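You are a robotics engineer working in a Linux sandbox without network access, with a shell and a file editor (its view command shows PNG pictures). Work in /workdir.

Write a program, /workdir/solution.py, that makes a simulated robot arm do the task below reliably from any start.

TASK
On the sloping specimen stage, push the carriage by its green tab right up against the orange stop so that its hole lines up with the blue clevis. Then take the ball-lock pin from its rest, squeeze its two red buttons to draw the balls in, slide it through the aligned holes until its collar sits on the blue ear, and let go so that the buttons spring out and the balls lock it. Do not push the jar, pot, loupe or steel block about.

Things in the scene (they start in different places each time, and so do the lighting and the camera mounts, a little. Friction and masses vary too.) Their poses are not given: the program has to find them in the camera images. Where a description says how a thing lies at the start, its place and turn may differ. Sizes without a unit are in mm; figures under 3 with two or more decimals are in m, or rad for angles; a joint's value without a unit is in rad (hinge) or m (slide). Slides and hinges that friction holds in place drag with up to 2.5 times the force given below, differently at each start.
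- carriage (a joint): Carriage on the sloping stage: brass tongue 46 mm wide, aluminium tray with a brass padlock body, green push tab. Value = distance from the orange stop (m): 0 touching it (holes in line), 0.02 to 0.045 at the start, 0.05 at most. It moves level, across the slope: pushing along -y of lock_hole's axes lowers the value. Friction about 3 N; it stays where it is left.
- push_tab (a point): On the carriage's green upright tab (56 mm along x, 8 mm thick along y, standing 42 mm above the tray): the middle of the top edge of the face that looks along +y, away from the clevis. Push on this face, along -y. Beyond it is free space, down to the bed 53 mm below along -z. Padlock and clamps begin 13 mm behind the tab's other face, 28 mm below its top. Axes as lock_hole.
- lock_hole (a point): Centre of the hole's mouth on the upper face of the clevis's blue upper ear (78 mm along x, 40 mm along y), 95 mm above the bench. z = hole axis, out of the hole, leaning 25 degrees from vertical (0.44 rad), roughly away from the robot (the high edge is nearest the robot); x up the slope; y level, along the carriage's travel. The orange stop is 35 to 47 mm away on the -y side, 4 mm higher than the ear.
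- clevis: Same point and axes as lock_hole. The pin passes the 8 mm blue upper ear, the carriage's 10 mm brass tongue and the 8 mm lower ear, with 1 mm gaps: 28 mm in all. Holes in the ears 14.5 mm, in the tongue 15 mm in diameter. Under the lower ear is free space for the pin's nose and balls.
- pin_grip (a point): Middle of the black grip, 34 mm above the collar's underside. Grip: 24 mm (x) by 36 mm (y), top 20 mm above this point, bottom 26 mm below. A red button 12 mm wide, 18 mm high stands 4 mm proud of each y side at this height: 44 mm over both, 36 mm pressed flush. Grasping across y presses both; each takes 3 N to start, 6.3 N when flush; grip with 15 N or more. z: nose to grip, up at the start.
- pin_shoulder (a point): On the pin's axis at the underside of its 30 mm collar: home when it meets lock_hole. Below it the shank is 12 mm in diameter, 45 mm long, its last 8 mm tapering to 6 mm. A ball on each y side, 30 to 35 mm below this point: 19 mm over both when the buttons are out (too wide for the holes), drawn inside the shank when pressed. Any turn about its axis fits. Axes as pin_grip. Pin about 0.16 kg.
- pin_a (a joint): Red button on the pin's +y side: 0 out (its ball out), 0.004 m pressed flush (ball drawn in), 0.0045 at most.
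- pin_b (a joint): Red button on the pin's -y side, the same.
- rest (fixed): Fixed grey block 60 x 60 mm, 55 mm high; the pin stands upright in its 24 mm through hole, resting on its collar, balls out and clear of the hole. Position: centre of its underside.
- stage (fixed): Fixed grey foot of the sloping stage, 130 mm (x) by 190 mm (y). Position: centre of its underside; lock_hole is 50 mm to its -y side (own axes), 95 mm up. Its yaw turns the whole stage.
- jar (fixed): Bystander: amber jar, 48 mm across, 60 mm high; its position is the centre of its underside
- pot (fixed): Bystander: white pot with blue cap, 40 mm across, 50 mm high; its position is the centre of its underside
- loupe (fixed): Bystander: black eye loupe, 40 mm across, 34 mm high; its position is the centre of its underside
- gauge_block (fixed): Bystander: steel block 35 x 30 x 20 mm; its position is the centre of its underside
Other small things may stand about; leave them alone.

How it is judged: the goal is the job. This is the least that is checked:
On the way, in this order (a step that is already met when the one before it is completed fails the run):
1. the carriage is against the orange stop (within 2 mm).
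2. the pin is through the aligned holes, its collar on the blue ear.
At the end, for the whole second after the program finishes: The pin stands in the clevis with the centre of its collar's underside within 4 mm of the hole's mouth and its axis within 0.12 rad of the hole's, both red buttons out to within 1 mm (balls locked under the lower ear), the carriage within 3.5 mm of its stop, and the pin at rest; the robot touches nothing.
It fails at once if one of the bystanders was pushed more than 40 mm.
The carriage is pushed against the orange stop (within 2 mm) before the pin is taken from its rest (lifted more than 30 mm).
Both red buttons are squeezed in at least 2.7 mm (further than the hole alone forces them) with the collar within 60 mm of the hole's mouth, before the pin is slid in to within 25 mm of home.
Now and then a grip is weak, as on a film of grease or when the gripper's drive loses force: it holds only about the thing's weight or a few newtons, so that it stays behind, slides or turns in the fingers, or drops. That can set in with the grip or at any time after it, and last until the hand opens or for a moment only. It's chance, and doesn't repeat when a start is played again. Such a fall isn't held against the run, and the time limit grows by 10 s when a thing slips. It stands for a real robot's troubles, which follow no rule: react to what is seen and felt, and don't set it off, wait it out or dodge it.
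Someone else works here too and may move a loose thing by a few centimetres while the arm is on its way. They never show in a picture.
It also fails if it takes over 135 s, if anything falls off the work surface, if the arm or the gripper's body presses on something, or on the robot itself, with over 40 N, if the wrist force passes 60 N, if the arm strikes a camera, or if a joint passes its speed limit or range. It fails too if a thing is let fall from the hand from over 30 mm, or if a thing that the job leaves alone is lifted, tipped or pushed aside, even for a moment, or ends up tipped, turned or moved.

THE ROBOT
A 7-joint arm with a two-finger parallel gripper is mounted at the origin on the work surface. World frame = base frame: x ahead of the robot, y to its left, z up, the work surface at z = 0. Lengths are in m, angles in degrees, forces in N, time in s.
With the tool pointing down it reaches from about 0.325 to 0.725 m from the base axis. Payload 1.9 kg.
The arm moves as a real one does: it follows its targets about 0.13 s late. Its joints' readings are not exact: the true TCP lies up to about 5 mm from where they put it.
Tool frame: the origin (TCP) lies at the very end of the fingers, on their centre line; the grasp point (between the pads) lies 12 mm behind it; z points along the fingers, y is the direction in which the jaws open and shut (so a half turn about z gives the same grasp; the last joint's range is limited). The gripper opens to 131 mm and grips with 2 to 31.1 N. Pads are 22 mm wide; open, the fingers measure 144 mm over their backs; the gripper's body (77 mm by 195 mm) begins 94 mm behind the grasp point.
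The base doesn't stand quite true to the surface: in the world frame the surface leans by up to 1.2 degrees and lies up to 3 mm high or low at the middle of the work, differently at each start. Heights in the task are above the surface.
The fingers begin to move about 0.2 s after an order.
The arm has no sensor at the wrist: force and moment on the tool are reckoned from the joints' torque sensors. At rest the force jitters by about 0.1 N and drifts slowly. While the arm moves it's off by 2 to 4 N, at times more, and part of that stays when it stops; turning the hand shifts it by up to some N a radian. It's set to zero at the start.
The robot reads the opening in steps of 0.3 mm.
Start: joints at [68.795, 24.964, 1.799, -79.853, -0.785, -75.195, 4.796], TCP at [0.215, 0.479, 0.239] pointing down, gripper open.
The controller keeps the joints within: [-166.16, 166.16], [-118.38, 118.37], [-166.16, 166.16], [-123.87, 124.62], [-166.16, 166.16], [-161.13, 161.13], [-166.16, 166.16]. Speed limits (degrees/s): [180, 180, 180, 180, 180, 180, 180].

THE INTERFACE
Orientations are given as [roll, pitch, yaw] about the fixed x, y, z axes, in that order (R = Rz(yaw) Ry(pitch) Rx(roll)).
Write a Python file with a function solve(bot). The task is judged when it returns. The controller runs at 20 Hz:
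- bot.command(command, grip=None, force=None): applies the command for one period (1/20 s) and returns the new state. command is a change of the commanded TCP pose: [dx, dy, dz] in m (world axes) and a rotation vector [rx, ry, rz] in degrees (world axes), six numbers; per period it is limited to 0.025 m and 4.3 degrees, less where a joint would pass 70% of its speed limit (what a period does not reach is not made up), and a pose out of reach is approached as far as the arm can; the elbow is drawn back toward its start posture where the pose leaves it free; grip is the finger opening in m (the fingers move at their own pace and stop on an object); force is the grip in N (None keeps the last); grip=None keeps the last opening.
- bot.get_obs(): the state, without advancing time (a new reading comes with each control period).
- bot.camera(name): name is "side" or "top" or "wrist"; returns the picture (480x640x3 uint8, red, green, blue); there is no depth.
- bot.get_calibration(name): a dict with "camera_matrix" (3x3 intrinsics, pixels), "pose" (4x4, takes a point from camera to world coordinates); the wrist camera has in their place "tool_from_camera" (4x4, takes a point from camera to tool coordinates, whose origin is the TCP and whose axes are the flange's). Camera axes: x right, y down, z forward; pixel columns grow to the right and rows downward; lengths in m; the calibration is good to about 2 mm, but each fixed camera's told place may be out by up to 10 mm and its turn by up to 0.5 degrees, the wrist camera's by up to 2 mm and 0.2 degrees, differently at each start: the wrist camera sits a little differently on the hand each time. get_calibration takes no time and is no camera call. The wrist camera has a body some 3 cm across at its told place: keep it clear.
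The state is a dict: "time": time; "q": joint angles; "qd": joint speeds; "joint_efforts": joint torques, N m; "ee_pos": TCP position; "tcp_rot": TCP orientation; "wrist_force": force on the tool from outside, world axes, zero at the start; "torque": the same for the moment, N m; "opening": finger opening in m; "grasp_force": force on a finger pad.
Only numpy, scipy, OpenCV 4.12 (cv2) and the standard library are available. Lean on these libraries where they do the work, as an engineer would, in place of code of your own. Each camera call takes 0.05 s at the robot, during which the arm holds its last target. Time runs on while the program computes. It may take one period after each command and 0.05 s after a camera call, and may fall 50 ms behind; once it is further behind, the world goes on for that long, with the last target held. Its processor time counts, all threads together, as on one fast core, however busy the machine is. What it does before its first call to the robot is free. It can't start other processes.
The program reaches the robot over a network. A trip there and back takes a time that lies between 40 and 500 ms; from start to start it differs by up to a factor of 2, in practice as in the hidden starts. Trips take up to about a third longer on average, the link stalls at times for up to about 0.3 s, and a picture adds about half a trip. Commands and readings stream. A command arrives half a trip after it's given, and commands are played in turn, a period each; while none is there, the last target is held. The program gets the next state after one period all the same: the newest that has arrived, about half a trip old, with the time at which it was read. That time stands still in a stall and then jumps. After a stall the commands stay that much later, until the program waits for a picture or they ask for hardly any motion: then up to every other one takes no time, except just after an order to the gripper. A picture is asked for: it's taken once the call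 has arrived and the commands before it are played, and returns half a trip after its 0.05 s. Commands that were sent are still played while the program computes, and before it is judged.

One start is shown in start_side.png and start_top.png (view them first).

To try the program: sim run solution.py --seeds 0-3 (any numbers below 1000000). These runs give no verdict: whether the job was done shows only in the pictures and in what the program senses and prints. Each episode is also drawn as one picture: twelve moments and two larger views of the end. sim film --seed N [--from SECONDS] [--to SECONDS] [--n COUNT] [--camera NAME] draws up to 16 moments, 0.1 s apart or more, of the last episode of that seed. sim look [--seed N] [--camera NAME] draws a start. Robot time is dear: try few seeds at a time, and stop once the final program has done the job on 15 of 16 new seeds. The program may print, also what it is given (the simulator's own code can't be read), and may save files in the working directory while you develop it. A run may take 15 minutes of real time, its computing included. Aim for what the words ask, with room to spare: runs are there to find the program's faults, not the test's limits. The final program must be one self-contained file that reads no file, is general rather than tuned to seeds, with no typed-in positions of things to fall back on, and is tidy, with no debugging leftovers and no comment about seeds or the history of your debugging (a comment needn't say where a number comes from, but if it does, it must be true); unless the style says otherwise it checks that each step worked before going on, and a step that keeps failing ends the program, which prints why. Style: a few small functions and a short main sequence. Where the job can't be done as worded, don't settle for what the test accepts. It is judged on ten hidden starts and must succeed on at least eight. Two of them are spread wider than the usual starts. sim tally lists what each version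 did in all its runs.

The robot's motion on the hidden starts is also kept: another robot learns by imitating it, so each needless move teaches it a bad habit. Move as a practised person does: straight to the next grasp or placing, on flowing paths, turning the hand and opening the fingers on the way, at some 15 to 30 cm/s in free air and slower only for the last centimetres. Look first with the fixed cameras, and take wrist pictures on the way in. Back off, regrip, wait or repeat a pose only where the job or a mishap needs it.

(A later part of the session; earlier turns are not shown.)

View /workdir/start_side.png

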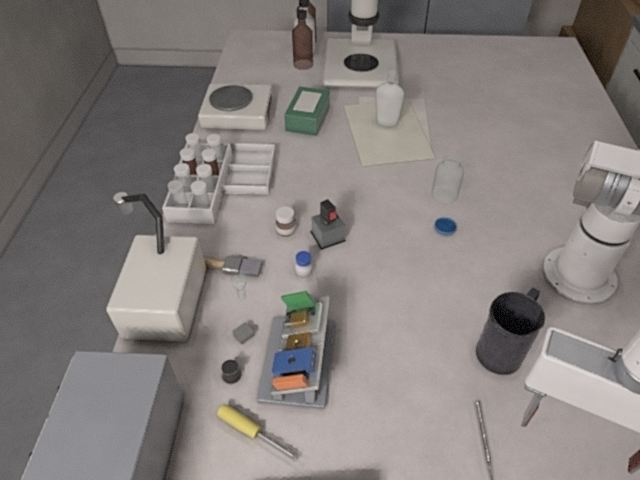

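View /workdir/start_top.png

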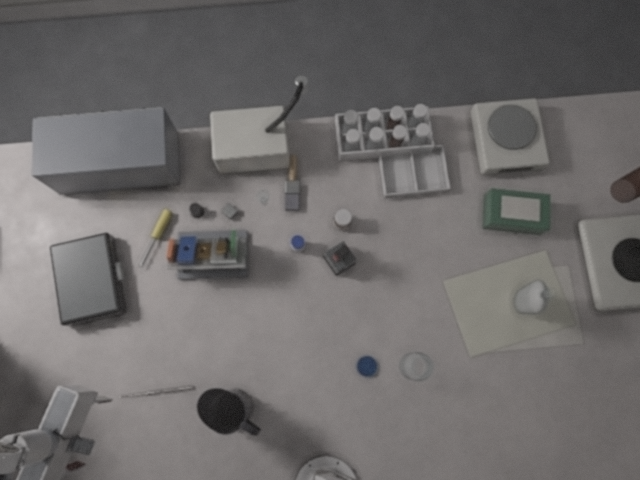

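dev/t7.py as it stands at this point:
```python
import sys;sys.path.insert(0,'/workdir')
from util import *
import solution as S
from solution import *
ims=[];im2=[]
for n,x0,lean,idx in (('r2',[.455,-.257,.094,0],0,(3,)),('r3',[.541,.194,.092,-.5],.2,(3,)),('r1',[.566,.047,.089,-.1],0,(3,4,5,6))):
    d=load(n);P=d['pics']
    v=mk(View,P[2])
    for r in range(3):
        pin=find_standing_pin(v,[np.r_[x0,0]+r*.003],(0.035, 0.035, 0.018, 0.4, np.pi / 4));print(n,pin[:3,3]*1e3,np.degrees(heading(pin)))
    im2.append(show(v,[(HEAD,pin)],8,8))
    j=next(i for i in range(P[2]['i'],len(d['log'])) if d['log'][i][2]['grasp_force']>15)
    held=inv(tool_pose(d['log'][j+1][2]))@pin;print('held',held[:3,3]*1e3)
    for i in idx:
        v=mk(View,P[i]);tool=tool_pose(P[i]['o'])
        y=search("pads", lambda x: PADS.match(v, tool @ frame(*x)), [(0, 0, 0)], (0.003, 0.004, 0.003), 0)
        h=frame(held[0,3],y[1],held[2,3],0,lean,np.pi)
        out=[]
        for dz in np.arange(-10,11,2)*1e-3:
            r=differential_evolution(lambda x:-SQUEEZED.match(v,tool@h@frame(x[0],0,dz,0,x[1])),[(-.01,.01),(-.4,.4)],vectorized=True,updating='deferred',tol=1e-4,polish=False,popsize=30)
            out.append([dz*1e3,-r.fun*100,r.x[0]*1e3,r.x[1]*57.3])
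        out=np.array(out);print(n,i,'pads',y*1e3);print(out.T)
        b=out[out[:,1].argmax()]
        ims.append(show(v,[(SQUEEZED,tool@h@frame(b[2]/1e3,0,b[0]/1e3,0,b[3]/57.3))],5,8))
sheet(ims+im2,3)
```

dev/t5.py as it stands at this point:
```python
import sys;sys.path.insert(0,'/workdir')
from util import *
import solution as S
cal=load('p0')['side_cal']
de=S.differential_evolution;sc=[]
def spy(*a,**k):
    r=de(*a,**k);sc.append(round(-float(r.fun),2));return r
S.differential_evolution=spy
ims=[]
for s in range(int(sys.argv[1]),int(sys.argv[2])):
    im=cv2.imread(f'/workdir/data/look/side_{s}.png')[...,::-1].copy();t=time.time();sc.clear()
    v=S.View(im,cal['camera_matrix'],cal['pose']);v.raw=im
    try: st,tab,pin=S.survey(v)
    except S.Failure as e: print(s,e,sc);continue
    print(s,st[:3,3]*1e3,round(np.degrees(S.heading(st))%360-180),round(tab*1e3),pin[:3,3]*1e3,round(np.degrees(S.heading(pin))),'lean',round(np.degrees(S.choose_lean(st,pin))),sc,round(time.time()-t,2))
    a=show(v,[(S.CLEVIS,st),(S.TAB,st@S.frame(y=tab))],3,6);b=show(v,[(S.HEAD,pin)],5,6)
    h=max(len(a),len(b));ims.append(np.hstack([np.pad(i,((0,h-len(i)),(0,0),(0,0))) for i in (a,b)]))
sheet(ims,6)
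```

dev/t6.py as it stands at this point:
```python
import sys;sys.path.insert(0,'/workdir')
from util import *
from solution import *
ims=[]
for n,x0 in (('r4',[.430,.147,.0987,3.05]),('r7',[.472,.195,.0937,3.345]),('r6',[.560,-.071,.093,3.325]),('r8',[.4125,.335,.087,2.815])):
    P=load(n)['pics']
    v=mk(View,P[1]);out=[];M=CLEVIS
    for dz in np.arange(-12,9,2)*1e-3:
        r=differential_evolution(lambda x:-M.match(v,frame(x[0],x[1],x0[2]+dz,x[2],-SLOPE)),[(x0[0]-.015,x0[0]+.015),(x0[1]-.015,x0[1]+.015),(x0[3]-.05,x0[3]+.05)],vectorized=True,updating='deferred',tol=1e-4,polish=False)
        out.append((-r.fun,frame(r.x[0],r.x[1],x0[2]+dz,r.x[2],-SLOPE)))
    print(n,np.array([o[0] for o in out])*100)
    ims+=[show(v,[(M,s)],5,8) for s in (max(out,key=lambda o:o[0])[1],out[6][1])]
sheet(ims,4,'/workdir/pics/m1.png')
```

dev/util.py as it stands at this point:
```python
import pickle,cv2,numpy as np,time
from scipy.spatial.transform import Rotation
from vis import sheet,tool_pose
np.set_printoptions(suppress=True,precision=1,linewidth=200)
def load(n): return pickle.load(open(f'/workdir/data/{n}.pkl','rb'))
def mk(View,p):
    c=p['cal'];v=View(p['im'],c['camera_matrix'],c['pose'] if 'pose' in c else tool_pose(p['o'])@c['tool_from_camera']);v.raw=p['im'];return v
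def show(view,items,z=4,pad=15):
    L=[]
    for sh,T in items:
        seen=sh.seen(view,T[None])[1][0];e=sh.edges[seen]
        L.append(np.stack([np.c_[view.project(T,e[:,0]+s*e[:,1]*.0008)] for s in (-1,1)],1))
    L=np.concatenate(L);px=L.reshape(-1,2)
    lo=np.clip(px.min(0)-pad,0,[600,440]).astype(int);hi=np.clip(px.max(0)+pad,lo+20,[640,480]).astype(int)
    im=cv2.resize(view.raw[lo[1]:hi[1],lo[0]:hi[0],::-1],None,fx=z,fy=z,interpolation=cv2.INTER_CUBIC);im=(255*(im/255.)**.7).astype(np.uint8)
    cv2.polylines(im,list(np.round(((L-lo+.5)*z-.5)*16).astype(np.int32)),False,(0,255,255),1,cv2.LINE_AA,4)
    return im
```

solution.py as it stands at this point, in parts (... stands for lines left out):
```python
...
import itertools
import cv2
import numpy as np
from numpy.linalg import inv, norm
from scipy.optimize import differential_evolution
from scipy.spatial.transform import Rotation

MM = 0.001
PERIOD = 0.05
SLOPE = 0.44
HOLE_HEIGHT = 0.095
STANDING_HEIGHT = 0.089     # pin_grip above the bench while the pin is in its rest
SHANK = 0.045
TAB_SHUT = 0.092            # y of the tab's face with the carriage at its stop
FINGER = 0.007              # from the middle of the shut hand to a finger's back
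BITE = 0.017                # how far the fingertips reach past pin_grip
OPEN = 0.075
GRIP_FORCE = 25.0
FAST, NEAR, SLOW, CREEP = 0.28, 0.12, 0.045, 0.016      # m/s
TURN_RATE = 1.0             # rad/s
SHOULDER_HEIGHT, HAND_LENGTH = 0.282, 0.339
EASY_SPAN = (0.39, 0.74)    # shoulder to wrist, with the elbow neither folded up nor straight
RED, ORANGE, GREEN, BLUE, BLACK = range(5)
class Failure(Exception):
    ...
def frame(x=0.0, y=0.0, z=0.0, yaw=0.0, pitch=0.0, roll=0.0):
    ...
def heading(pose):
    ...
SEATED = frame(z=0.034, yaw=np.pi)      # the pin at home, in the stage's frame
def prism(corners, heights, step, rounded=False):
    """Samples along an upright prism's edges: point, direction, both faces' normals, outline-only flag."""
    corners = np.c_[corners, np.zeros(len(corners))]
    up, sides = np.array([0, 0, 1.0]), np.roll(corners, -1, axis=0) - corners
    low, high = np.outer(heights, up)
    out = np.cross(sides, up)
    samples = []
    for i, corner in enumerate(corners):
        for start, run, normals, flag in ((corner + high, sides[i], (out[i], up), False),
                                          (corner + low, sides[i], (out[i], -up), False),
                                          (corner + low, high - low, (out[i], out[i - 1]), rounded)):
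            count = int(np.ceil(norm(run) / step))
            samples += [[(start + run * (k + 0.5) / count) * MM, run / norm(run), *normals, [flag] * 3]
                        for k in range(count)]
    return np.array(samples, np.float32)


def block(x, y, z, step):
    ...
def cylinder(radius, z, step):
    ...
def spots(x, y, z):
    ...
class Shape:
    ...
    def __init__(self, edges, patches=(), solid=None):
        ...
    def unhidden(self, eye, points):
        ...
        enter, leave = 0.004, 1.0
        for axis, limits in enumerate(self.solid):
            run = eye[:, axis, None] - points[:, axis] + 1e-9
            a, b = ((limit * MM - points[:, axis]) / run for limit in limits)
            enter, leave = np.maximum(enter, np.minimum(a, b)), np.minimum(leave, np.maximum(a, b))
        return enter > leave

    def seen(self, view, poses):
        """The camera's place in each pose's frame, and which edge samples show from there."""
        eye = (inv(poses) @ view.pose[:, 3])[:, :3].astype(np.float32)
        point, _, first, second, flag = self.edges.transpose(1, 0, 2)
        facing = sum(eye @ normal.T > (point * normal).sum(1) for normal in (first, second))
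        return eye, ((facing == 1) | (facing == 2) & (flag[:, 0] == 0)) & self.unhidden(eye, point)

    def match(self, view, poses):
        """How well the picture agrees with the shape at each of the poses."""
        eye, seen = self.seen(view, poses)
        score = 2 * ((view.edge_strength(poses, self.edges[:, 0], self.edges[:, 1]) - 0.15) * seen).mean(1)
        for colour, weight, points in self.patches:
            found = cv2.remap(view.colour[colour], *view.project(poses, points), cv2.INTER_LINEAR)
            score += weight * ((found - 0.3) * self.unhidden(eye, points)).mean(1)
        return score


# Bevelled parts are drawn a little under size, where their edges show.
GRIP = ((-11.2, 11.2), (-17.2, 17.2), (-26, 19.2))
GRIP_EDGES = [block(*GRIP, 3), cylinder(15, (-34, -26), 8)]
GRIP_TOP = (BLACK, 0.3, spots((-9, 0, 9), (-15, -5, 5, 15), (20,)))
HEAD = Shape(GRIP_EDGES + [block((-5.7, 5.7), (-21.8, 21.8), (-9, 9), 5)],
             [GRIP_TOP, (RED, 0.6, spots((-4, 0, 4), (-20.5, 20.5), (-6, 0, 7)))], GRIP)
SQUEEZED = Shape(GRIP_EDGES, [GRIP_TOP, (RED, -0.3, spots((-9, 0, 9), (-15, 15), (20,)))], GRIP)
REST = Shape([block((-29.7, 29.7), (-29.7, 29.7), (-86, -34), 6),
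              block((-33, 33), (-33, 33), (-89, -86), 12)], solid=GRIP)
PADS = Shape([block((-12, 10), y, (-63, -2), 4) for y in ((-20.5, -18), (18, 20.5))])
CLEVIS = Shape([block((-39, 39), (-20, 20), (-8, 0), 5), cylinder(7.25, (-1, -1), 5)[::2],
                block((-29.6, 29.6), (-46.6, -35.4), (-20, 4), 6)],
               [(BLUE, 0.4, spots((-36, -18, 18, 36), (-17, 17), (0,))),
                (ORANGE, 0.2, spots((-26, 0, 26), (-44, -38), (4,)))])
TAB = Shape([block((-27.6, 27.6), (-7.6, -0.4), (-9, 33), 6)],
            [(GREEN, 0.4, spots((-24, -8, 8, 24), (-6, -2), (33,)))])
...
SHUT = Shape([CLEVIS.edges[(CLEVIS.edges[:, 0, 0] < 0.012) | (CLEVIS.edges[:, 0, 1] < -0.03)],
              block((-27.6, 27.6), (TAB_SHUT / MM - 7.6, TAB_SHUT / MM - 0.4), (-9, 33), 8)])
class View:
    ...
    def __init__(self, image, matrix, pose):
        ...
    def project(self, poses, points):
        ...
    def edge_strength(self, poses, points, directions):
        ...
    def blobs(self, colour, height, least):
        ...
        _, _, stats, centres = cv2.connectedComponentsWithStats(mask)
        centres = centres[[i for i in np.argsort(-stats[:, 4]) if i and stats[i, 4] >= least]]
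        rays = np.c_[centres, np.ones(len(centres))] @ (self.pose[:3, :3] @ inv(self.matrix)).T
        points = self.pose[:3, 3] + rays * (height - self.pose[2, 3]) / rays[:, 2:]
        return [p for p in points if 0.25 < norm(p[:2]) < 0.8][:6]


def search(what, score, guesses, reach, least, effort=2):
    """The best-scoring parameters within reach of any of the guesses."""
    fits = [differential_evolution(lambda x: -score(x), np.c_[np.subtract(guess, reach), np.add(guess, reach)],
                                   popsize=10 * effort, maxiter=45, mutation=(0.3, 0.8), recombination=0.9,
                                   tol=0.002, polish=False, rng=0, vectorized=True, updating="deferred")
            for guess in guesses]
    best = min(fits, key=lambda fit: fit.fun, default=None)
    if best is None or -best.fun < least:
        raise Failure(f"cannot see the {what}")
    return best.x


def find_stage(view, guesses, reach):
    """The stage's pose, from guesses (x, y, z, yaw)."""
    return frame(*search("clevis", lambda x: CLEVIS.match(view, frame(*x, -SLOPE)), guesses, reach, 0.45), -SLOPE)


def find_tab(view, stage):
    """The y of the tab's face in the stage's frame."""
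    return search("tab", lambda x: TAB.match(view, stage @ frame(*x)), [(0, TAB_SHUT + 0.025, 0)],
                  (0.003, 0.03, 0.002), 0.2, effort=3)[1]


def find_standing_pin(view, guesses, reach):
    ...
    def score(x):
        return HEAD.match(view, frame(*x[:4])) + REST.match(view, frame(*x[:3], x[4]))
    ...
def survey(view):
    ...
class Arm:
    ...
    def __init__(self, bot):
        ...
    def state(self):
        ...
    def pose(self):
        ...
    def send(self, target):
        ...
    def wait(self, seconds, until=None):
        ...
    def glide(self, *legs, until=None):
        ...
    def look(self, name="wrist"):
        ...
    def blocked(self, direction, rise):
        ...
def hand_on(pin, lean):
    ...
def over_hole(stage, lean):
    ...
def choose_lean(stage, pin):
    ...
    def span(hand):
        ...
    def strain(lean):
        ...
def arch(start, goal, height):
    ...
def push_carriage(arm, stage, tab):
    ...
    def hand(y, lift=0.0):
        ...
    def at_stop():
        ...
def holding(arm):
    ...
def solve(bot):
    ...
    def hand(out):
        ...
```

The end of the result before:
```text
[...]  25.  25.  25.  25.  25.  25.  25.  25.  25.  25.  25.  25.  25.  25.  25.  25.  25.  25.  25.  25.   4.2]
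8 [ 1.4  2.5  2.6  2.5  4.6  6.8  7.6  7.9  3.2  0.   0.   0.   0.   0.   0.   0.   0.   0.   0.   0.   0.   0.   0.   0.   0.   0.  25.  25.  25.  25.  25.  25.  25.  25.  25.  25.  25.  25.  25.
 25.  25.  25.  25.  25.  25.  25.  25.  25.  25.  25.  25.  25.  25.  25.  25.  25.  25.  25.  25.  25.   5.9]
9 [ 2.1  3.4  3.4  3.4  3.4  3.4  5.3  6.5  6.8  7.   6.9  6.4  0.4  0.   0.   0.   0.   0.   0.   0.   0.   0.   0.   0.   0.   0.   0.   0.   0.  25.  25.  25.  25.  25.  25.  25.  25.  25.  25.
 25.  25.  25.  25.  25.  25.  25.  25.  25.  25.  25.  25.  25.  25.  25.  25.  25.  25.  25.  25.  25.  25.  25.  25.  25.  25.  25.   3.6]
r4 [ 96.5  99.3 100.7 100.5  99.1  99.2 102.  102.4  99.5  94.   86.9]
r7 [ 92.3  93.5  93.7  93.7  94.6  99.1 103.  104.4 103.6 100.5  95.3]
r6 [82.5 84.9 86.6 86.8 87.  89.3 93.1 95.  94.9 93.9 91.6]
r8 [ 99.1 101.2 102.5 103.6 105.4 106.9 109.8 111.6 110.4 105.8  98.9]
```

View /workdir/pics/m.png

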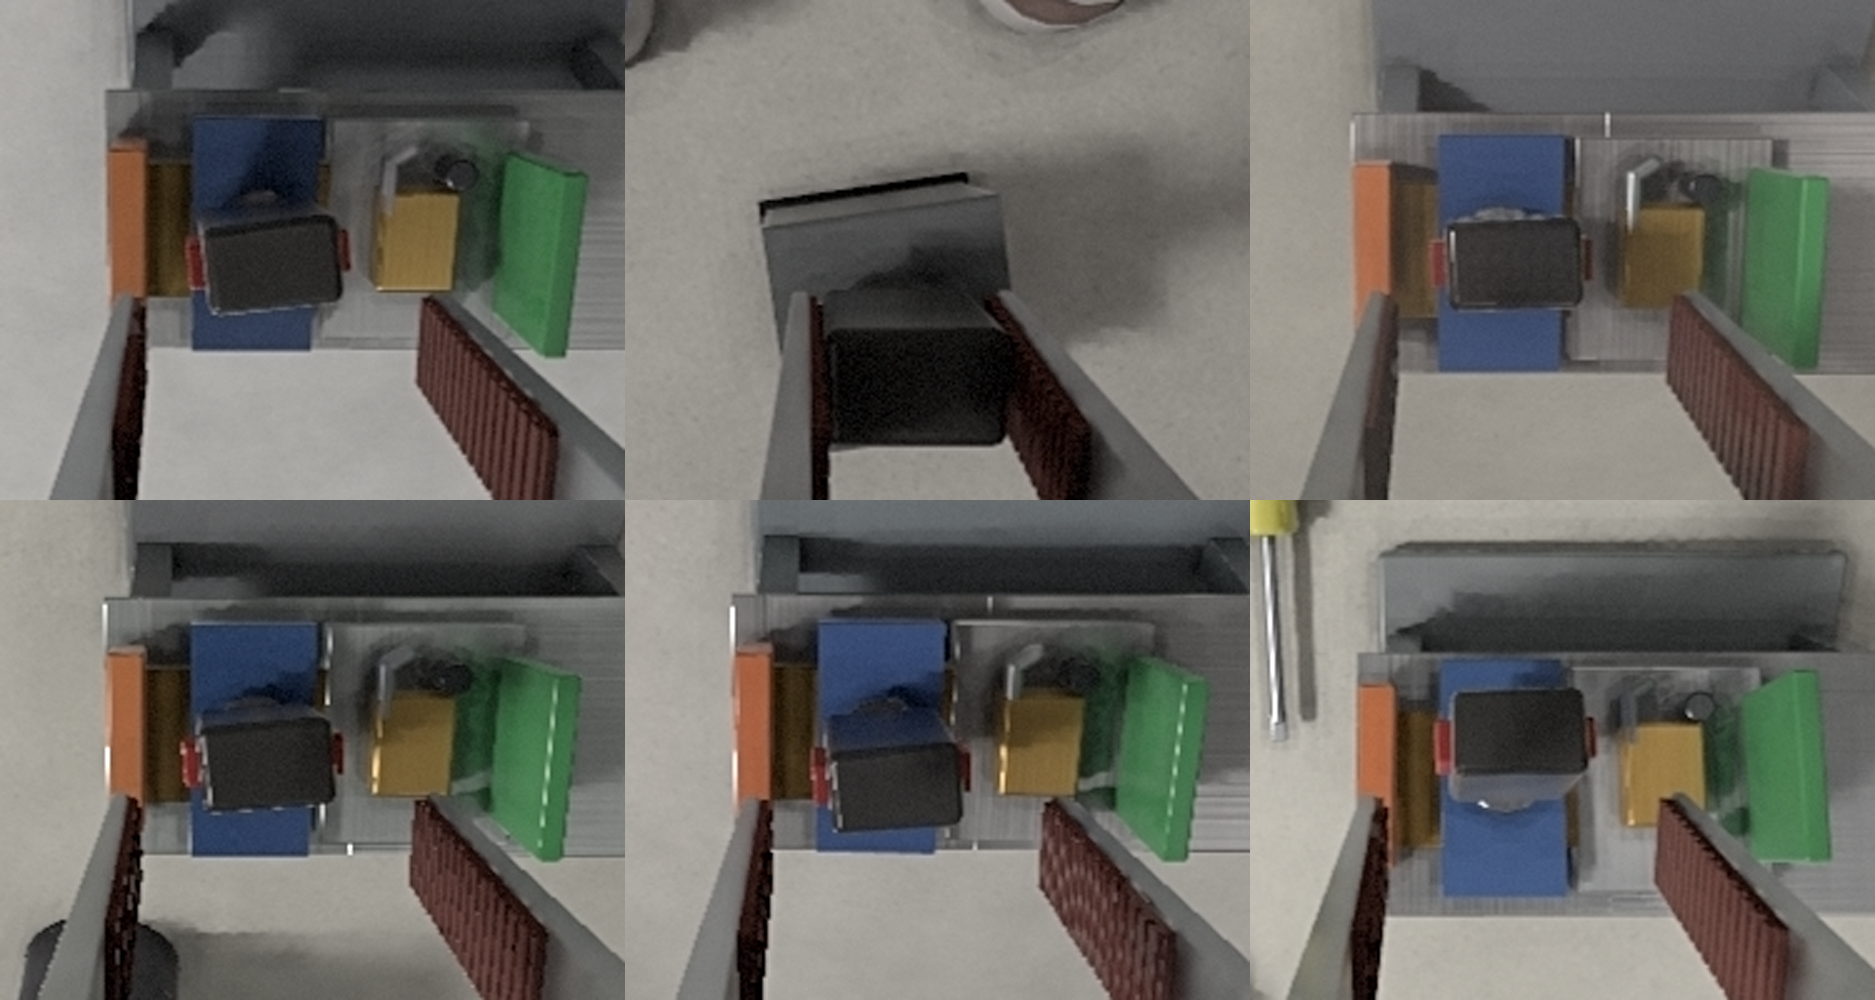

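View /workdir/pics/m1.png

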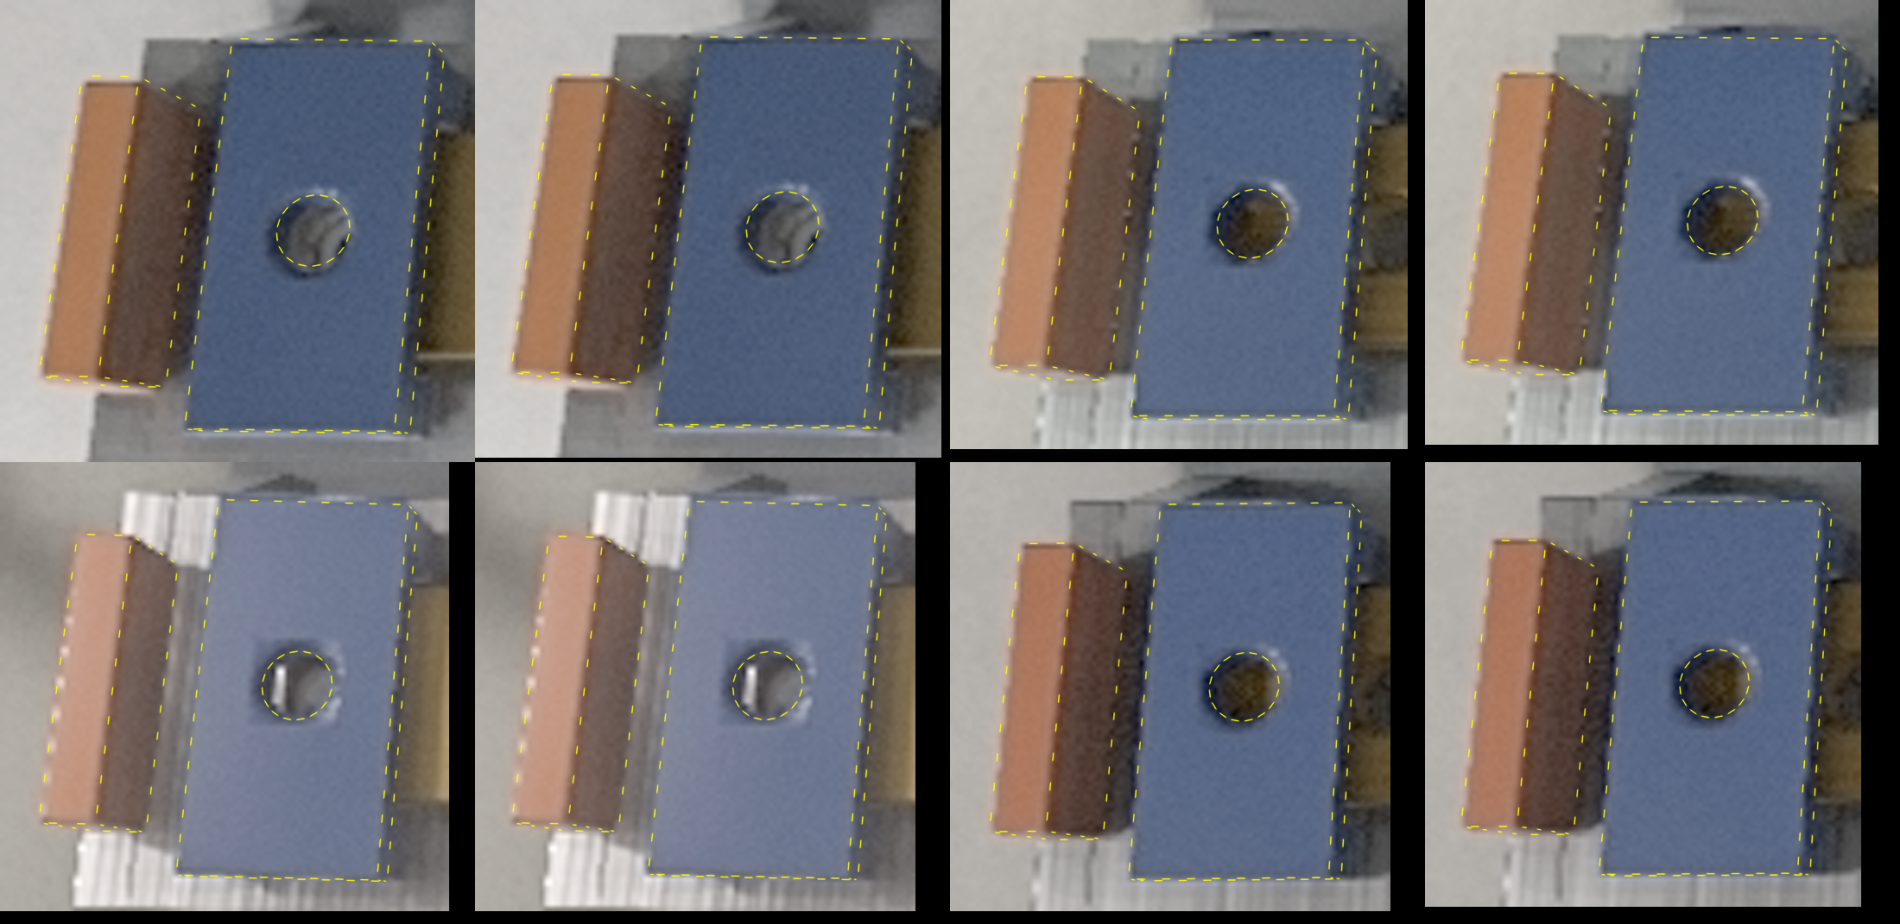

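```bash
cd /workdir/dev; cat > t8.py <<'E'
import sys;sys.path.insert(0,'/workdir')
from util import *
import solution as S
from solution import *
from multiprocessing import Pool
cv2.setNumThreads(1)
def de(score,g,r,pop,it,strat,mut,seed):
    return differential_evolution(lambda x:-score(x),np.c_[np.subtract(g,r),np.add(g,r)],popsize=pop,maxiter=it,mutation=mut,strategy=strat,recombination=.9,tol=.002,polish=False,rng=seed,vectorized=True,updating='deferred')
def two(score,g,r,pop,it,s1,s2,k,seed):
    a=de(score,g,r,pop,it,s1,(.3,.8),seed);b=de(score,a.x,np.array(r)*k,pop,it,s2,(.3,.8),seed);return min(a,b,key=lambda f:f.fun)
M={'best20':lambda s,g,r,k:de(s,g,r,20,45,'best1bin',(.3,.8),k),
 'best40':lambda s,g,r,k:de(s,g,r,40,45,'best1bin',(.5,1),k),
 'rand15':lambda s,g,r,k:de(s,g,r,15,90,'rand1bin',(.3,.7),k),
 'rand20':lambda s,g,r,k:de(s,g,r,20,70,'rand1bin',(.2,.6),k),
 'r2b25':lambda s,g,r,k:de(s,g,r,25,60,'randtobest1bin',(.4,.9),k),
 'c2b25':lambda s,g,r,k:de(s,g,r,25,60,'currenttobest1bin',(.4,.9),k),
 'two':lambda s,g,r,k:two(s,g,r,15,35,'best1bin','randtobest1bin',.5,k)}
def job(n):
    P=load(n)['pics'];st,tab,pin=survey(mk(View,P[0]));out={}
    v=mk(View,P[1]);w=mk(View,P[2])
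    for nm,s,g,r in (('st',lambda x:CLEVIS.match(v,frame(*x,-SLOPE)),(*st[:3,3],heading(st)),(.035,.035,.018,.15)),
        ('pin',lambda x:HEAD.match(w,frame(*x[:4]))+REST.match(w,frame(*x[:3],x[4])),(*pin[:3,3],heading(pin),0),(.035,.035,.018,.4,np.pi/4))):
        R={}
        for m,f in M.items():
            t=time.process_time();R[m]=([f(s,g,r,k) for k in range(5)],(time.process_time()-t)/5)
        b=min((f for F,_ in R.values() for f in F),key=lambda f:f.fun)
        print(n,nm,b.x[:3]*1e3,b.x[3:]*57.3,round(b.fun,2))
        for m in M: out[nm,m]=(np.mean([norm(f.x[:3]-b.x[:3])<.002 for f in R[m][0]]),R[m][1])
    return out
O=Pool(4).map(job,[f'r{k}' for k in range(10)])
for k in O[0]: print(k,np.round(np.mean([o[k] for o in O],0),2).tolist())
E
OMP_NUM_THREADS=1 OPENBLAS_NUM_THREADS=1 python3 t8.py
```

```text
r1 st [ 460.2 -131.5   92.4] [-176.1] -1.1
r1 pin [568.9  48.   96.8] [-6.8 -6.4] -0.99
r7 st [474.7 193.   96.3] [-168.6] -1.04
r7 pin [ 562.2 -116.3   91.2] [-19.6  -8.2] -1.14
r0 st [494.8 297.   98.3] [164.] -1.07
r0 pin [ 505.  -141.6   88.7] [-31.8 -29.1] -1.16
r6 st [561.3 -71.8  96.1] [-169.5] -0.95
r6 pin [593.1 126.5  89.1] [-21.4  -4.8] -0.92
r9 st [618.2 315.7  97.7] [165.9] -1.03
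r9 pin [ 509.6 -170.4   90.2] [11.2  7.9] -1.09
r2 st [446.2 316.9  96.6] [163.1] -1.07
r2 pin [ 454.3 -257.    94.8] [-1.1  1. ] -1.13
r4 st [432.9 145.8 100. ] [175.] -1.03
r4 pin [ 621.2 -118.7   93.7] [ 8. 23.] -1.09
r8 st [415.6 333.8  89.2] [161.3] -1.12
r8 pin [ 554.  -162.1   92.4] [-31.  -37.2] -1.04
r3 st [ 579.9 -164.3   95.4] [171.8] -1.0
r3 pin [541.6 194.8  96.3] [-30.1 -27.7] -0.94
r5 st [ 541.  -204.9   94.8] [169.5] -1.09
r5 pin [573.3 101.2  99.5] [-5.7  2.6] -0.95
('st', 'best20') [0.76, 0.02]
('st', 'best40') [1.0, 0.08]
('st', 'rand15') [1.0, 0.05]
('st', 'rand20') [1.0, 0.06]
('st', 'r2b25') [0.96, 0.05]
('st', 'c2b25') [0.98, 0.05]
('st', 'two') [0.9, 0.05]
('pin', 'best20') [0.92, 0.08]
('pin', 'best40') [0.96, 0.26]
('pin', 'rand15') [0.98, 0.17]
('pin', 'rand20') [0.98, 0.18]
('pin', 'r2b25') [0.92, 0.15]
('pin', 'c2b25') [0.98, 0.17]
('pin', 'two') [0.84, 0.12]
```

```bash
cd /workdir; python3 - <<'E'
s=open('solution.py').read()
a=s.index("def search(");b=s.index("def find_stage(")
s=s[:a]+'''def search(what, score, guesses, reach, least):
    """The best-scoring parameters within reach of one of the guesses."""
    def evolve(guess, rounds=90):
        bounds = np.c_[np.subtract(guess, reach), np.add(guess, reach)]
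        return differential_evolution(lambda x: -score(x), bounds, strategy="rand1bin", maxiter=rounds,
                                      mutation=(0.3, 0.7), recombination=0.9, tol=0.002, polish=False,
                                      rng=0, vectorized=True, updating="deferred")
    if len(guesses) > 1:
        guesses = [min(guesses, key=lambda guess: evolve(guess, 20).fun)]
    best = evolve(guesses[0]) if guesses else None
    if best is None or -best.fun < least:
        raise Failure(f"cannot see the {what}")
    return best.x


'''+s[b:]
s=s.replace(", effort=3","")
open('solution.py','w').write(s)
E
cat > dev/t7.py <<'E'
import sys;sys.path.insert(0,'/workdir')
from util import *
import solution as S
from solution import *
ims=[];im2=[]
for n in ('r1','r2','r3','r4','r5','r6','r7','r8','r9'):
    d=load(n);P=d['pics']
    st,tab,pin0=survey(mk(View,P[0]))
    v=mk(View,P[2]);zs=[]
    j=next(i for i in range(P[2]['i'],len(d['log'])) if d['log'][i][2]['grasp_force']>15);G=tool_pose(d['log'][j+1][2])
    for a,b in ((29.7,33),(30,33),(30,34),(30,0),(30.3,33)):
        S.REST=Shape([block((-a,a),(-a,a),(-86,-34),6)]+([block((-b,b),(-b,b),(-89,-86),12)] if b else []),solid=GRIP)
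        pin=find_standing_pin(v,[(*pin0[:3,3],heading(pin0),0)],(0.035, 0.035, 0.018, 0.4, np.pi / 4));zs.append((inv(G)@pin)[[0,2],3]*1e3)
    im2.append(show(v,[(HEAD,pin)],5,25))
    lean=np.arccos(-G[2,2]);i=5 if n=='r1' else 3
    v=mk(View,P[i]);tool=tool_pose(P[i]['o'])
    y=search("pads", lambda x: PADS.match(v, tool @ frame(*x)), [(0, 0, 0)], (0.003, 0.004, 0.003), 0)
    h=frame(0,y[1],-.017,0,-lean,np.pi)
    sc=lambda x:SQUEEZED.match(v,tool@h@frame(x[0],0,x[1],0,x[2]))
    x=search('',sc,[(0,0,0)],(.012,.02,.5),0);x2=search('',sc,[(0,0,0)],(.005,.009,.04),0)
    H=h@frame(x[0],0,x[1],0,x[2])
    print(n,round(np.degrees(lean)),*zs,'| held',H[[0,2],3]*1e3,round(np.degrees(x[2]),1),sc(x[:,None])*100,'narrow',x2*[1e3,1e3,57.3],sc(x2[:,None])*100)
    ims.append(show(v,[(SQUEEZED,tool@H)],4,8))
sheet(ims,5);sheet(im2,4,'/workdir/pics/m1.png')
E
cd dev; python3 t7.py; python3 t5.py 0 24 | cut -c1-200; python3 t7.py >/dev/null
```

View /workdir/pics/m.png

```text
r1 0 [  2.9 -25.2] [  2.7 -22.6] [  1.8 -21.9] [  2.2 -22.2] [ -0.  -16.9] | held [  0.1 -17.5] -0.3 [58.4] narrow [ 0.1  0.5 -0.4] [58.5]
r2 0 [  0.2 -17.5] [  0.2 -17. ] [ -1.5 -12.9] [  0.6 -18.4] [ -0.2 -15.1] | held [  0.9 -16.6] 2.0 [62.2] narrow [ 0.8 -0.4  2. ] [62.2]
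r3 11 [  0.6 -18.8] [  0.2 -17.6] [  0.1 -16.8] [  0.  -16.5] [ -0.7 -12.7] | held [ -8.  -13.3] 16.5 [67.7] narrow [-1.5 -4.   0.2] [65.4]
r4 0 [ -0.1 -16.7] [ -0.6 -15.1] [ -1.6 -14. ] [ -0.5 -15.2] [ -1.1 -13.7] | held [ -0.3 -16.9] 1.6 [59.2] narrow [-0.3 -0.2  1.5] [59.2]
r5 8 [  0.2 -16.7] [ -0.  -15.8] [ -0.6 -13.7] [  0.2 -14.5] [ -0.3 -14.4] | held [-11.2  -6.9] 20.5 [62.8] narrow [-1.9 -8.1 -0.7] [57.]
r6 4 [ -0.6 -17.5] [ -1.  -16.2] [ -1.5 -14.3] [ -1.2 -15.6] [ -1.6 -14.1] | held [ -2.2 -20. ] 1.2 [56.5] narrow [-2.4  2.8  1.2] [56.6]
r7 0 [  0.1 -17.2] [ -0.3 -15.6] [ -0.7 -14.6] [ -0.2 -15.5] [ -0.6 -14.6] | held [ -1.2 -14.8] 1.3 [57.2] narrow [-1.4 -2.5  0.8] [57.2]
r8 0 [ -0.3 -16.4] [-3.3 -9.5] [ -1.5 -13.5] [ -0.6 -16.5] [-3.7 -8.7] | held [ -2.8 -12.4] -0.5 [60.] narrow [-2.8 -4.6 -0.5] [60.]
r9 24 [ -0.  -17.1] [ -0.5 -15.9] [ -1.2 -12.7] [ -0.5 -15.9] [ -1.  -14.5] | held [ -0.4 -16.7] 2.9 [65.3] narrow [-0.3  0.7  2.3] [62.9]
0 [464.9 290.3  94.2] -20 112 [456.3 -71.6  88.2] 31 lean 0 [0.86, 0.05, 0.17, 0.03, 0.03, 0.86, 0.92, 0.16, -0.36, 0.31, 0.94, 0.68] 0.45
1 [ 429.8 -241.9   94.3] 21 125 [501.4 172.6  88. ] 2 lean 0 [0.86, 0.03, 0.16, 0.86, 0.87, -0.24, 0.23, 0.93, 0.66] 0.36
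2 [488.9 295.6  94. ] -18 124 [ 498.1 -121.3   88. ] -26 lean 0 [0.75, -0.01, 0.17, 0.04, 0.75, 0.0, 0.97, 0.19, 0.98, 0.51] 0.39
3 [ 476.2 -100.3   94.1] 4 118 [577.3  67.6  88.1] -6 lean 0 [0.07, 0.85, 0.17, 0.02, 0.85, 0.09, 1.07, 0.21, -0.2, 1.09, 0.58] 0.44
4 [445.1 318.3  94.1] -13 128 [ 490.6 -234.7   88.4] 0 lean 0 [0.92, 0.16, 0.06, 0.92, 0.16, -0.14, 1.12, 1.13, 0.62] 0.37
5 [ 583.5 -130.4   94.5] -9 126 [536.6 207.6  88.1] -28 lean 11 [0.1, 0.72, 0.17, 0.03, 0.72, 0.28, -0.07, 0.75, 0.77, 0.53] 0.38
6 [442.7 170.4  94. ] -3 130 [631.8 -74.   88.2] 5 lean 0 [0.74, 0.01, 0.16, 0.07, 0.74, 0.97, -0.2, 0.27, 1.07, 0.6] 0.4
7 [ 565.2 -226.9   94.6] -9 133 [581.6  83.6  89.9] -7 lean 13 [0.68, 0.14, 0.03, 0.69, -0.03, 1.0, 0.24, 1.07, 0.52] 0.36
8 [466.7 192.3  94. ] 14 112 [ 562.  -101.5   88.1] -14 lean 0 [0.74, 0.11, -0.01, -0.01, 0.75, 0.94, -0.22, 0.07, 0.03, 0.95, 0.46] 0.4
9 [548.5 -65.3  94.4] 12 126 [576.2 128.5  88.3] -22 lean 2 [0.86, 0.11, 0.14, 0.05, 0.87, 0.16, -0.16, 0.88, 0.89, 0.58] 0.38
10 [602.1 314.   94.1] -14 125 [ 508.4 -147.4   88.1] 7 lean 24 [0.7, 0.12, -0.01, 0.7, 0.1, -0.05, 1.04, 1.05, 0.35] 0.36
11 [423.4 303.9  94. ] -16 119 [ 587.  -180.4   88.1] -24 lean 0 [0.95, 0.16, 0.08, 0.95, 0.16, 0.14, 0.86, 0.89, 0.59] 0.35
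12 [529.3 -67.2  94.6] -13 121 [501.1 211.6  88.3] -18 lean 0 [0.79, 0.03, 0.19, 0.8, -0.06, 0.93, 0.23, 0.95, 0.55] 0.37
13 [508.8  25.   94.1] -10 117 [549.3 238.8  88.1] -14 lean 0 [0.84, 0.06, -0.02, 0.17, 0.84, -0.0, 0.92, 0.27, 1.04, 0.54] 0.42
14 [640.7  -3.8  94.5] 15 121 [565.5 213.5  88.2] 22 lean 18 [0.81, 0.01, 0.05, 0.16, 0.82, 0.82, 0.15, -0.21, 0.83, 0.54] 0.38
15 [509.  341.3  94.2] -20 131 [ 480.9 -299.    88.3] -3 lean 6 [0.91, 0.19, 0.18, 0.13, 0.92, 0.28, -0.11, 1.03, 1.08, 0.55] 0.45
16 [459.1 -49.1  94.4] 0 129 [392.6 240.3  88. ] 13 lean 0 [0.92, -0.02, 0.2, 0.92, 0.34, 0.95, 0.98, 0.63] 0.34
17 [556.2 203.1  94.5] -4 137 [ 459.2 -246.7   89.3] -24 lean 9 [0.79, 0.05, 0.18, 0.11, 0.79, 0.24, 1.01, 1.03, 0.68] 0.31
18 [ 472.3 -227.3   94.4] -17 134 [542.6 129.1  88.5] 1 lean 0 [0.17, 0.7, 0.17, 0.03, 0.7, -0.04, 0.94, 0.34, 0.98, 0.57] 0.43
19 [ 601.9 -119.    94.3] -18 123 [409.2 202.   88.7] -14 lean 14 [0.81, -0.03, 0.19, 0.82, 0.17, 1.07, 0.29, 1.14, 0.61] 0.37
20 [ 500.5 -282.    96. ] 7 123 [526.4 204.6  88.3] -3 lean 2 [0.63, 0.03, 0.15, 0.15, 0.66, 1.14, -0.17, 0.3, 1.18, 0.35] 0.42
21 [491.2 325.8  94.2] -15 112 [ 420.1 -103.5   88.1] 19 lean 1 [0.82, 0.02, 0.13, 0.04, 0.82, 0.89, 0.3, -0.21, 0.9, 0.56] 0.38
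22 [458.5 -47.7  94.3] 10 116 [612.  173.6  88.1] 10 lean 0 [0.72, 0.01, 0.11, 0.72, 0.89, -0.21, 0.17, 0.95, 0.42] 0.4
23 [456.4 178.   95.9] -14 126 [ 622.1 -114.1   89. ] -16 lean 0 [0.85, 0.17, 0.11, 0.07, 0.85, 0.23, 0.12, 1.07, 1.08, 0.62] 0.37
```

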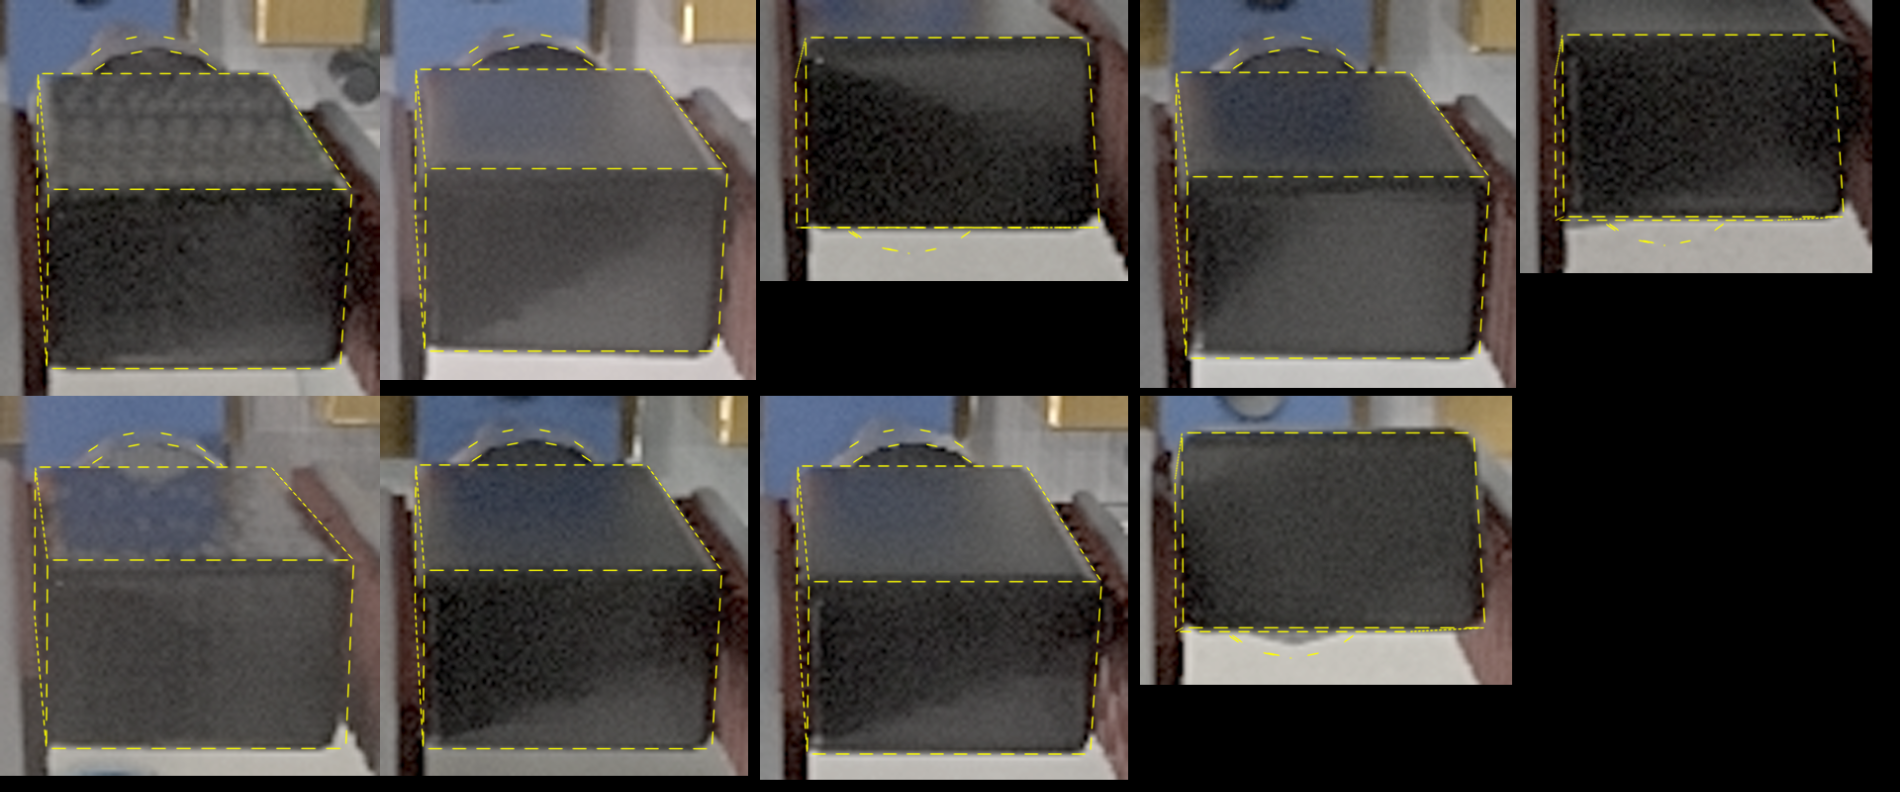

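```bash
cd /workdir; python3 - <<'E'
s=open('solution.py').read()
a=s.index("    def seen(");b=s.index("        for colour, weight, points in self.patches:")
s=s[:a]+'''    def seen(self, view, poses):
        """The camera's place in each pose's frame, and how much each edge sample shows from there."""
        eye = (inv(poses) @ view.pose[:, 3])[:, :3].astype(np.float32)
        point, run, first, second, flag = self.edges.transpose(1, 0, 2)
        along, a, b = ((eye @ n.T - (point * n).sum(1)) / norm(eye, axis=1, keepdims=True)
                       for n in (run, first, second))
        shows = (np.maximum(a, b) > 0) & ((flag[:, 0] == 0) | (np.minimum(a, b) < 0)) & self.unhidden(eye, point)
        # Foreshortened edges count less, as do the two edges of a face that is seen edge-on.
        narrowest = np.minimum(np.where(a > 0, a, 1), np.where(b > 0, b, 1))
        return eye, shows * np.minimum(1.5 * np.sqrt(np.maximum(1 - along ** 2, 0.02)), 1) * np.minimum(0.4 + 5 * narrowest, 1)

    def match(self, view, poses):
        """How well the picture agrees with the shape at each of the poses."""
        eye, seen = self.seen(view, poses)
        score = 2 * ((view.edge_strength(poses, self.edges[:, 0], self.edges[:, 1]) - 0.15) * seen).mean(1)
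'''+s[b:]
s=s.replace("out = np.cross(sides, up)","out = np.cross(sides, up) / norm(sides, axis=1, keepdims=True)")
s=s.replace("block((-29.7, 29.7), (-29.7, 29.7), (-86, -34), 6)","block((-30, 30), (-30, 30), (-86, -34), 6)")
s=s.replace("TAB_SHUT = 0.092 ","TAB_SHUT = 0.091 ")
open('solution.py','w').write(s)
E
sed -i 's/seen=sh.seen(view,T\[None\])\[1\]\[0\];/seen=sh.seen(view,T[None])[1][0]>0;/' dev/util.py
cat > dev/t7.py <<'E'
import sys;sys.path.insert(0,'/workdir')
from util import *
import solution as S
from solution import *
ims=[];im2=[]
for n in ('r1','r2','r3','r4','r5','r6','r7','r8','r9'):
    d=load(n);P=d['pics'];L=[l[2] for l in d['log']]
    st,tab,pin0=survey(mk(View,P[0]))
    st=find_stage(mk(View,P[1]),[(*st[:3,3],heading(st))],(.035,.035,.018,.15))
    stop=min((inv(st)@tool_pose(o))[1,3] for o in L[P[1]['i']:P[2]['i']] if o['ee_pos'][2]<st[2,3]+.018)
    v=mk(View,P[2])
    j=next(i for i in range(P[2]['i'],len(L)) if L[i]['grasp_force']>15);G=tool_pose(L[j+1])
    pin=find_standing_pin(v,[(*pin0[:3,3],heading(pin0),0)],(0.035, 0.035, 0.018, 0.4, np.pi / 4))
    lean=np.arccos(-G[2,2]);i=5 if n=='r1' else 3
    v=mk(View,P[i]);tool=tool_pose(P[i]['o'])
    y=search("pads", lambda x: PADS.match(v, tool @ frame(*x)), [(0, 0, 0)], (0.003, 0.004, 0.003), 0)
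    h=frame(0,y[1],-.017,0,-lean,np.pi)
    sc=lambda x:SQUEEZED.match(v,tool@h@frame(x[0],0,x[1],0,x[2]))
    x=search('',sc,[(0,0,0)],(.012,.02,.5),0);x2=search('',sc,[(0,0,0)],(.005,.009,.04),0)
    H=h@frame(x2[0],0,x2[1],0,x2[2])
    print(n,round(np.degrees(lean)),'stop',round(stop*1e3,1),(inv(G)@pin)[[0,2],3]*1e3,'| wide',x*[1e3,1e3,57.3],sc(x[:,None])*100,'narrow',x2*[1e3,1e3,57.3],sc(x2[:,None])*100,end=' ')
    ims.append(show(v,[(SQUEEZED,tool@h@frame(x[0],0,x[1],0,x[2]))],4,8))
    if n in('r1','r5'): print();continue
    s2=frame(*search("hole", lambda x: SHUT.match(v, frame(*x, -SLOPE)), [(*st[:3, 3], heading(st))], (0.008, 0.008, 0.009, 0.04), 0),-SLOPE)
    k=max(i for i in range(len(L)) if L[i]['grasp_force']>20)
    print('hole',(s2-st)[:3,3]*1e3,'seat',(inv(s2)@tool_pose(L[k])@H@inv(SEATED))[:3,3]*1e3)
sheet(ims,5)
E
cd dev; python3 t7.py
```

```text
r1 0 stop 96.2 [  2.9 -22.9] | wide [ 0.4  1.3 -0.3] [51.2] narrow [ 0.3  1.1 -0.4] [51.2] 
r2 0 stop 98.9 [  0.2 -17.6] | wide [1.4 1.1 2.2] [52.1] narrow [1.1 0.3 2.1] [52.1] hole [-1.8  0.1 -0.3] seat [-0.4 -0.3  1.3]
r3 11 stop 96.1 [  0.3 -17.9] | wide [-1.1 -2.4 -0. ] [55.6] narrow [-1.  -2.5 -0.1] [55.6] hole [-1.7  1.4 -4.7] seat [-1.8  0.2  2.5]
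r4 0 stop 98.0 [ -0.4 -14.9] | wide [0.7 2.  2.5] [52.5] narrow [0.5 1.7 2.2] [52.3] hole [-1.2  0.9  0.4] seat [-0.6 -0.5  3.7]
r5 8 stop 97.6 [ -0.1 -15.8] | wide [-1.8 -7.8 -0.7] [52.] narrow [-1.8 -7.8 -0.7] [52.1] 
r6 4 stop 95.5 [ -1.  -16.2] | wide [-2.4  2.8  1.3] [51.3] narrow [-2.5  2.8  1.5] [51.3] hole [-2.1  0.6 -3.5] seat [-0.7 -0.1  4.3]
r7 0 stop 97.6 [ -0.1 -16.2] | wide [-1.4 -2.5  0.6] [51.2] narrow [-1.4 -2.6  0.6] [51.2] hole [-1.3  1.9 -1.1] seat [-0.4 -0.1  0.7]
r8 0 stop 96.3 [ -0.4 -16.6] | wide [-2.7 -4.4 -0.6] [54.3] narrow [-2.6 -4.2 -0.5] [54.2] hole [-2.2  1.5 -0.4] seat [-0.8 -0.5  0.2]
r9 24 stop 101.1 [ -0.4 -15.7] | wide [ 1.1  0.4 -2. ] [49.4] narrow [ 1.1  0.4 -1.9] [49.4] hole [-0.1 -0.   0.9] seat [-0.5  0.2  0.2]
```

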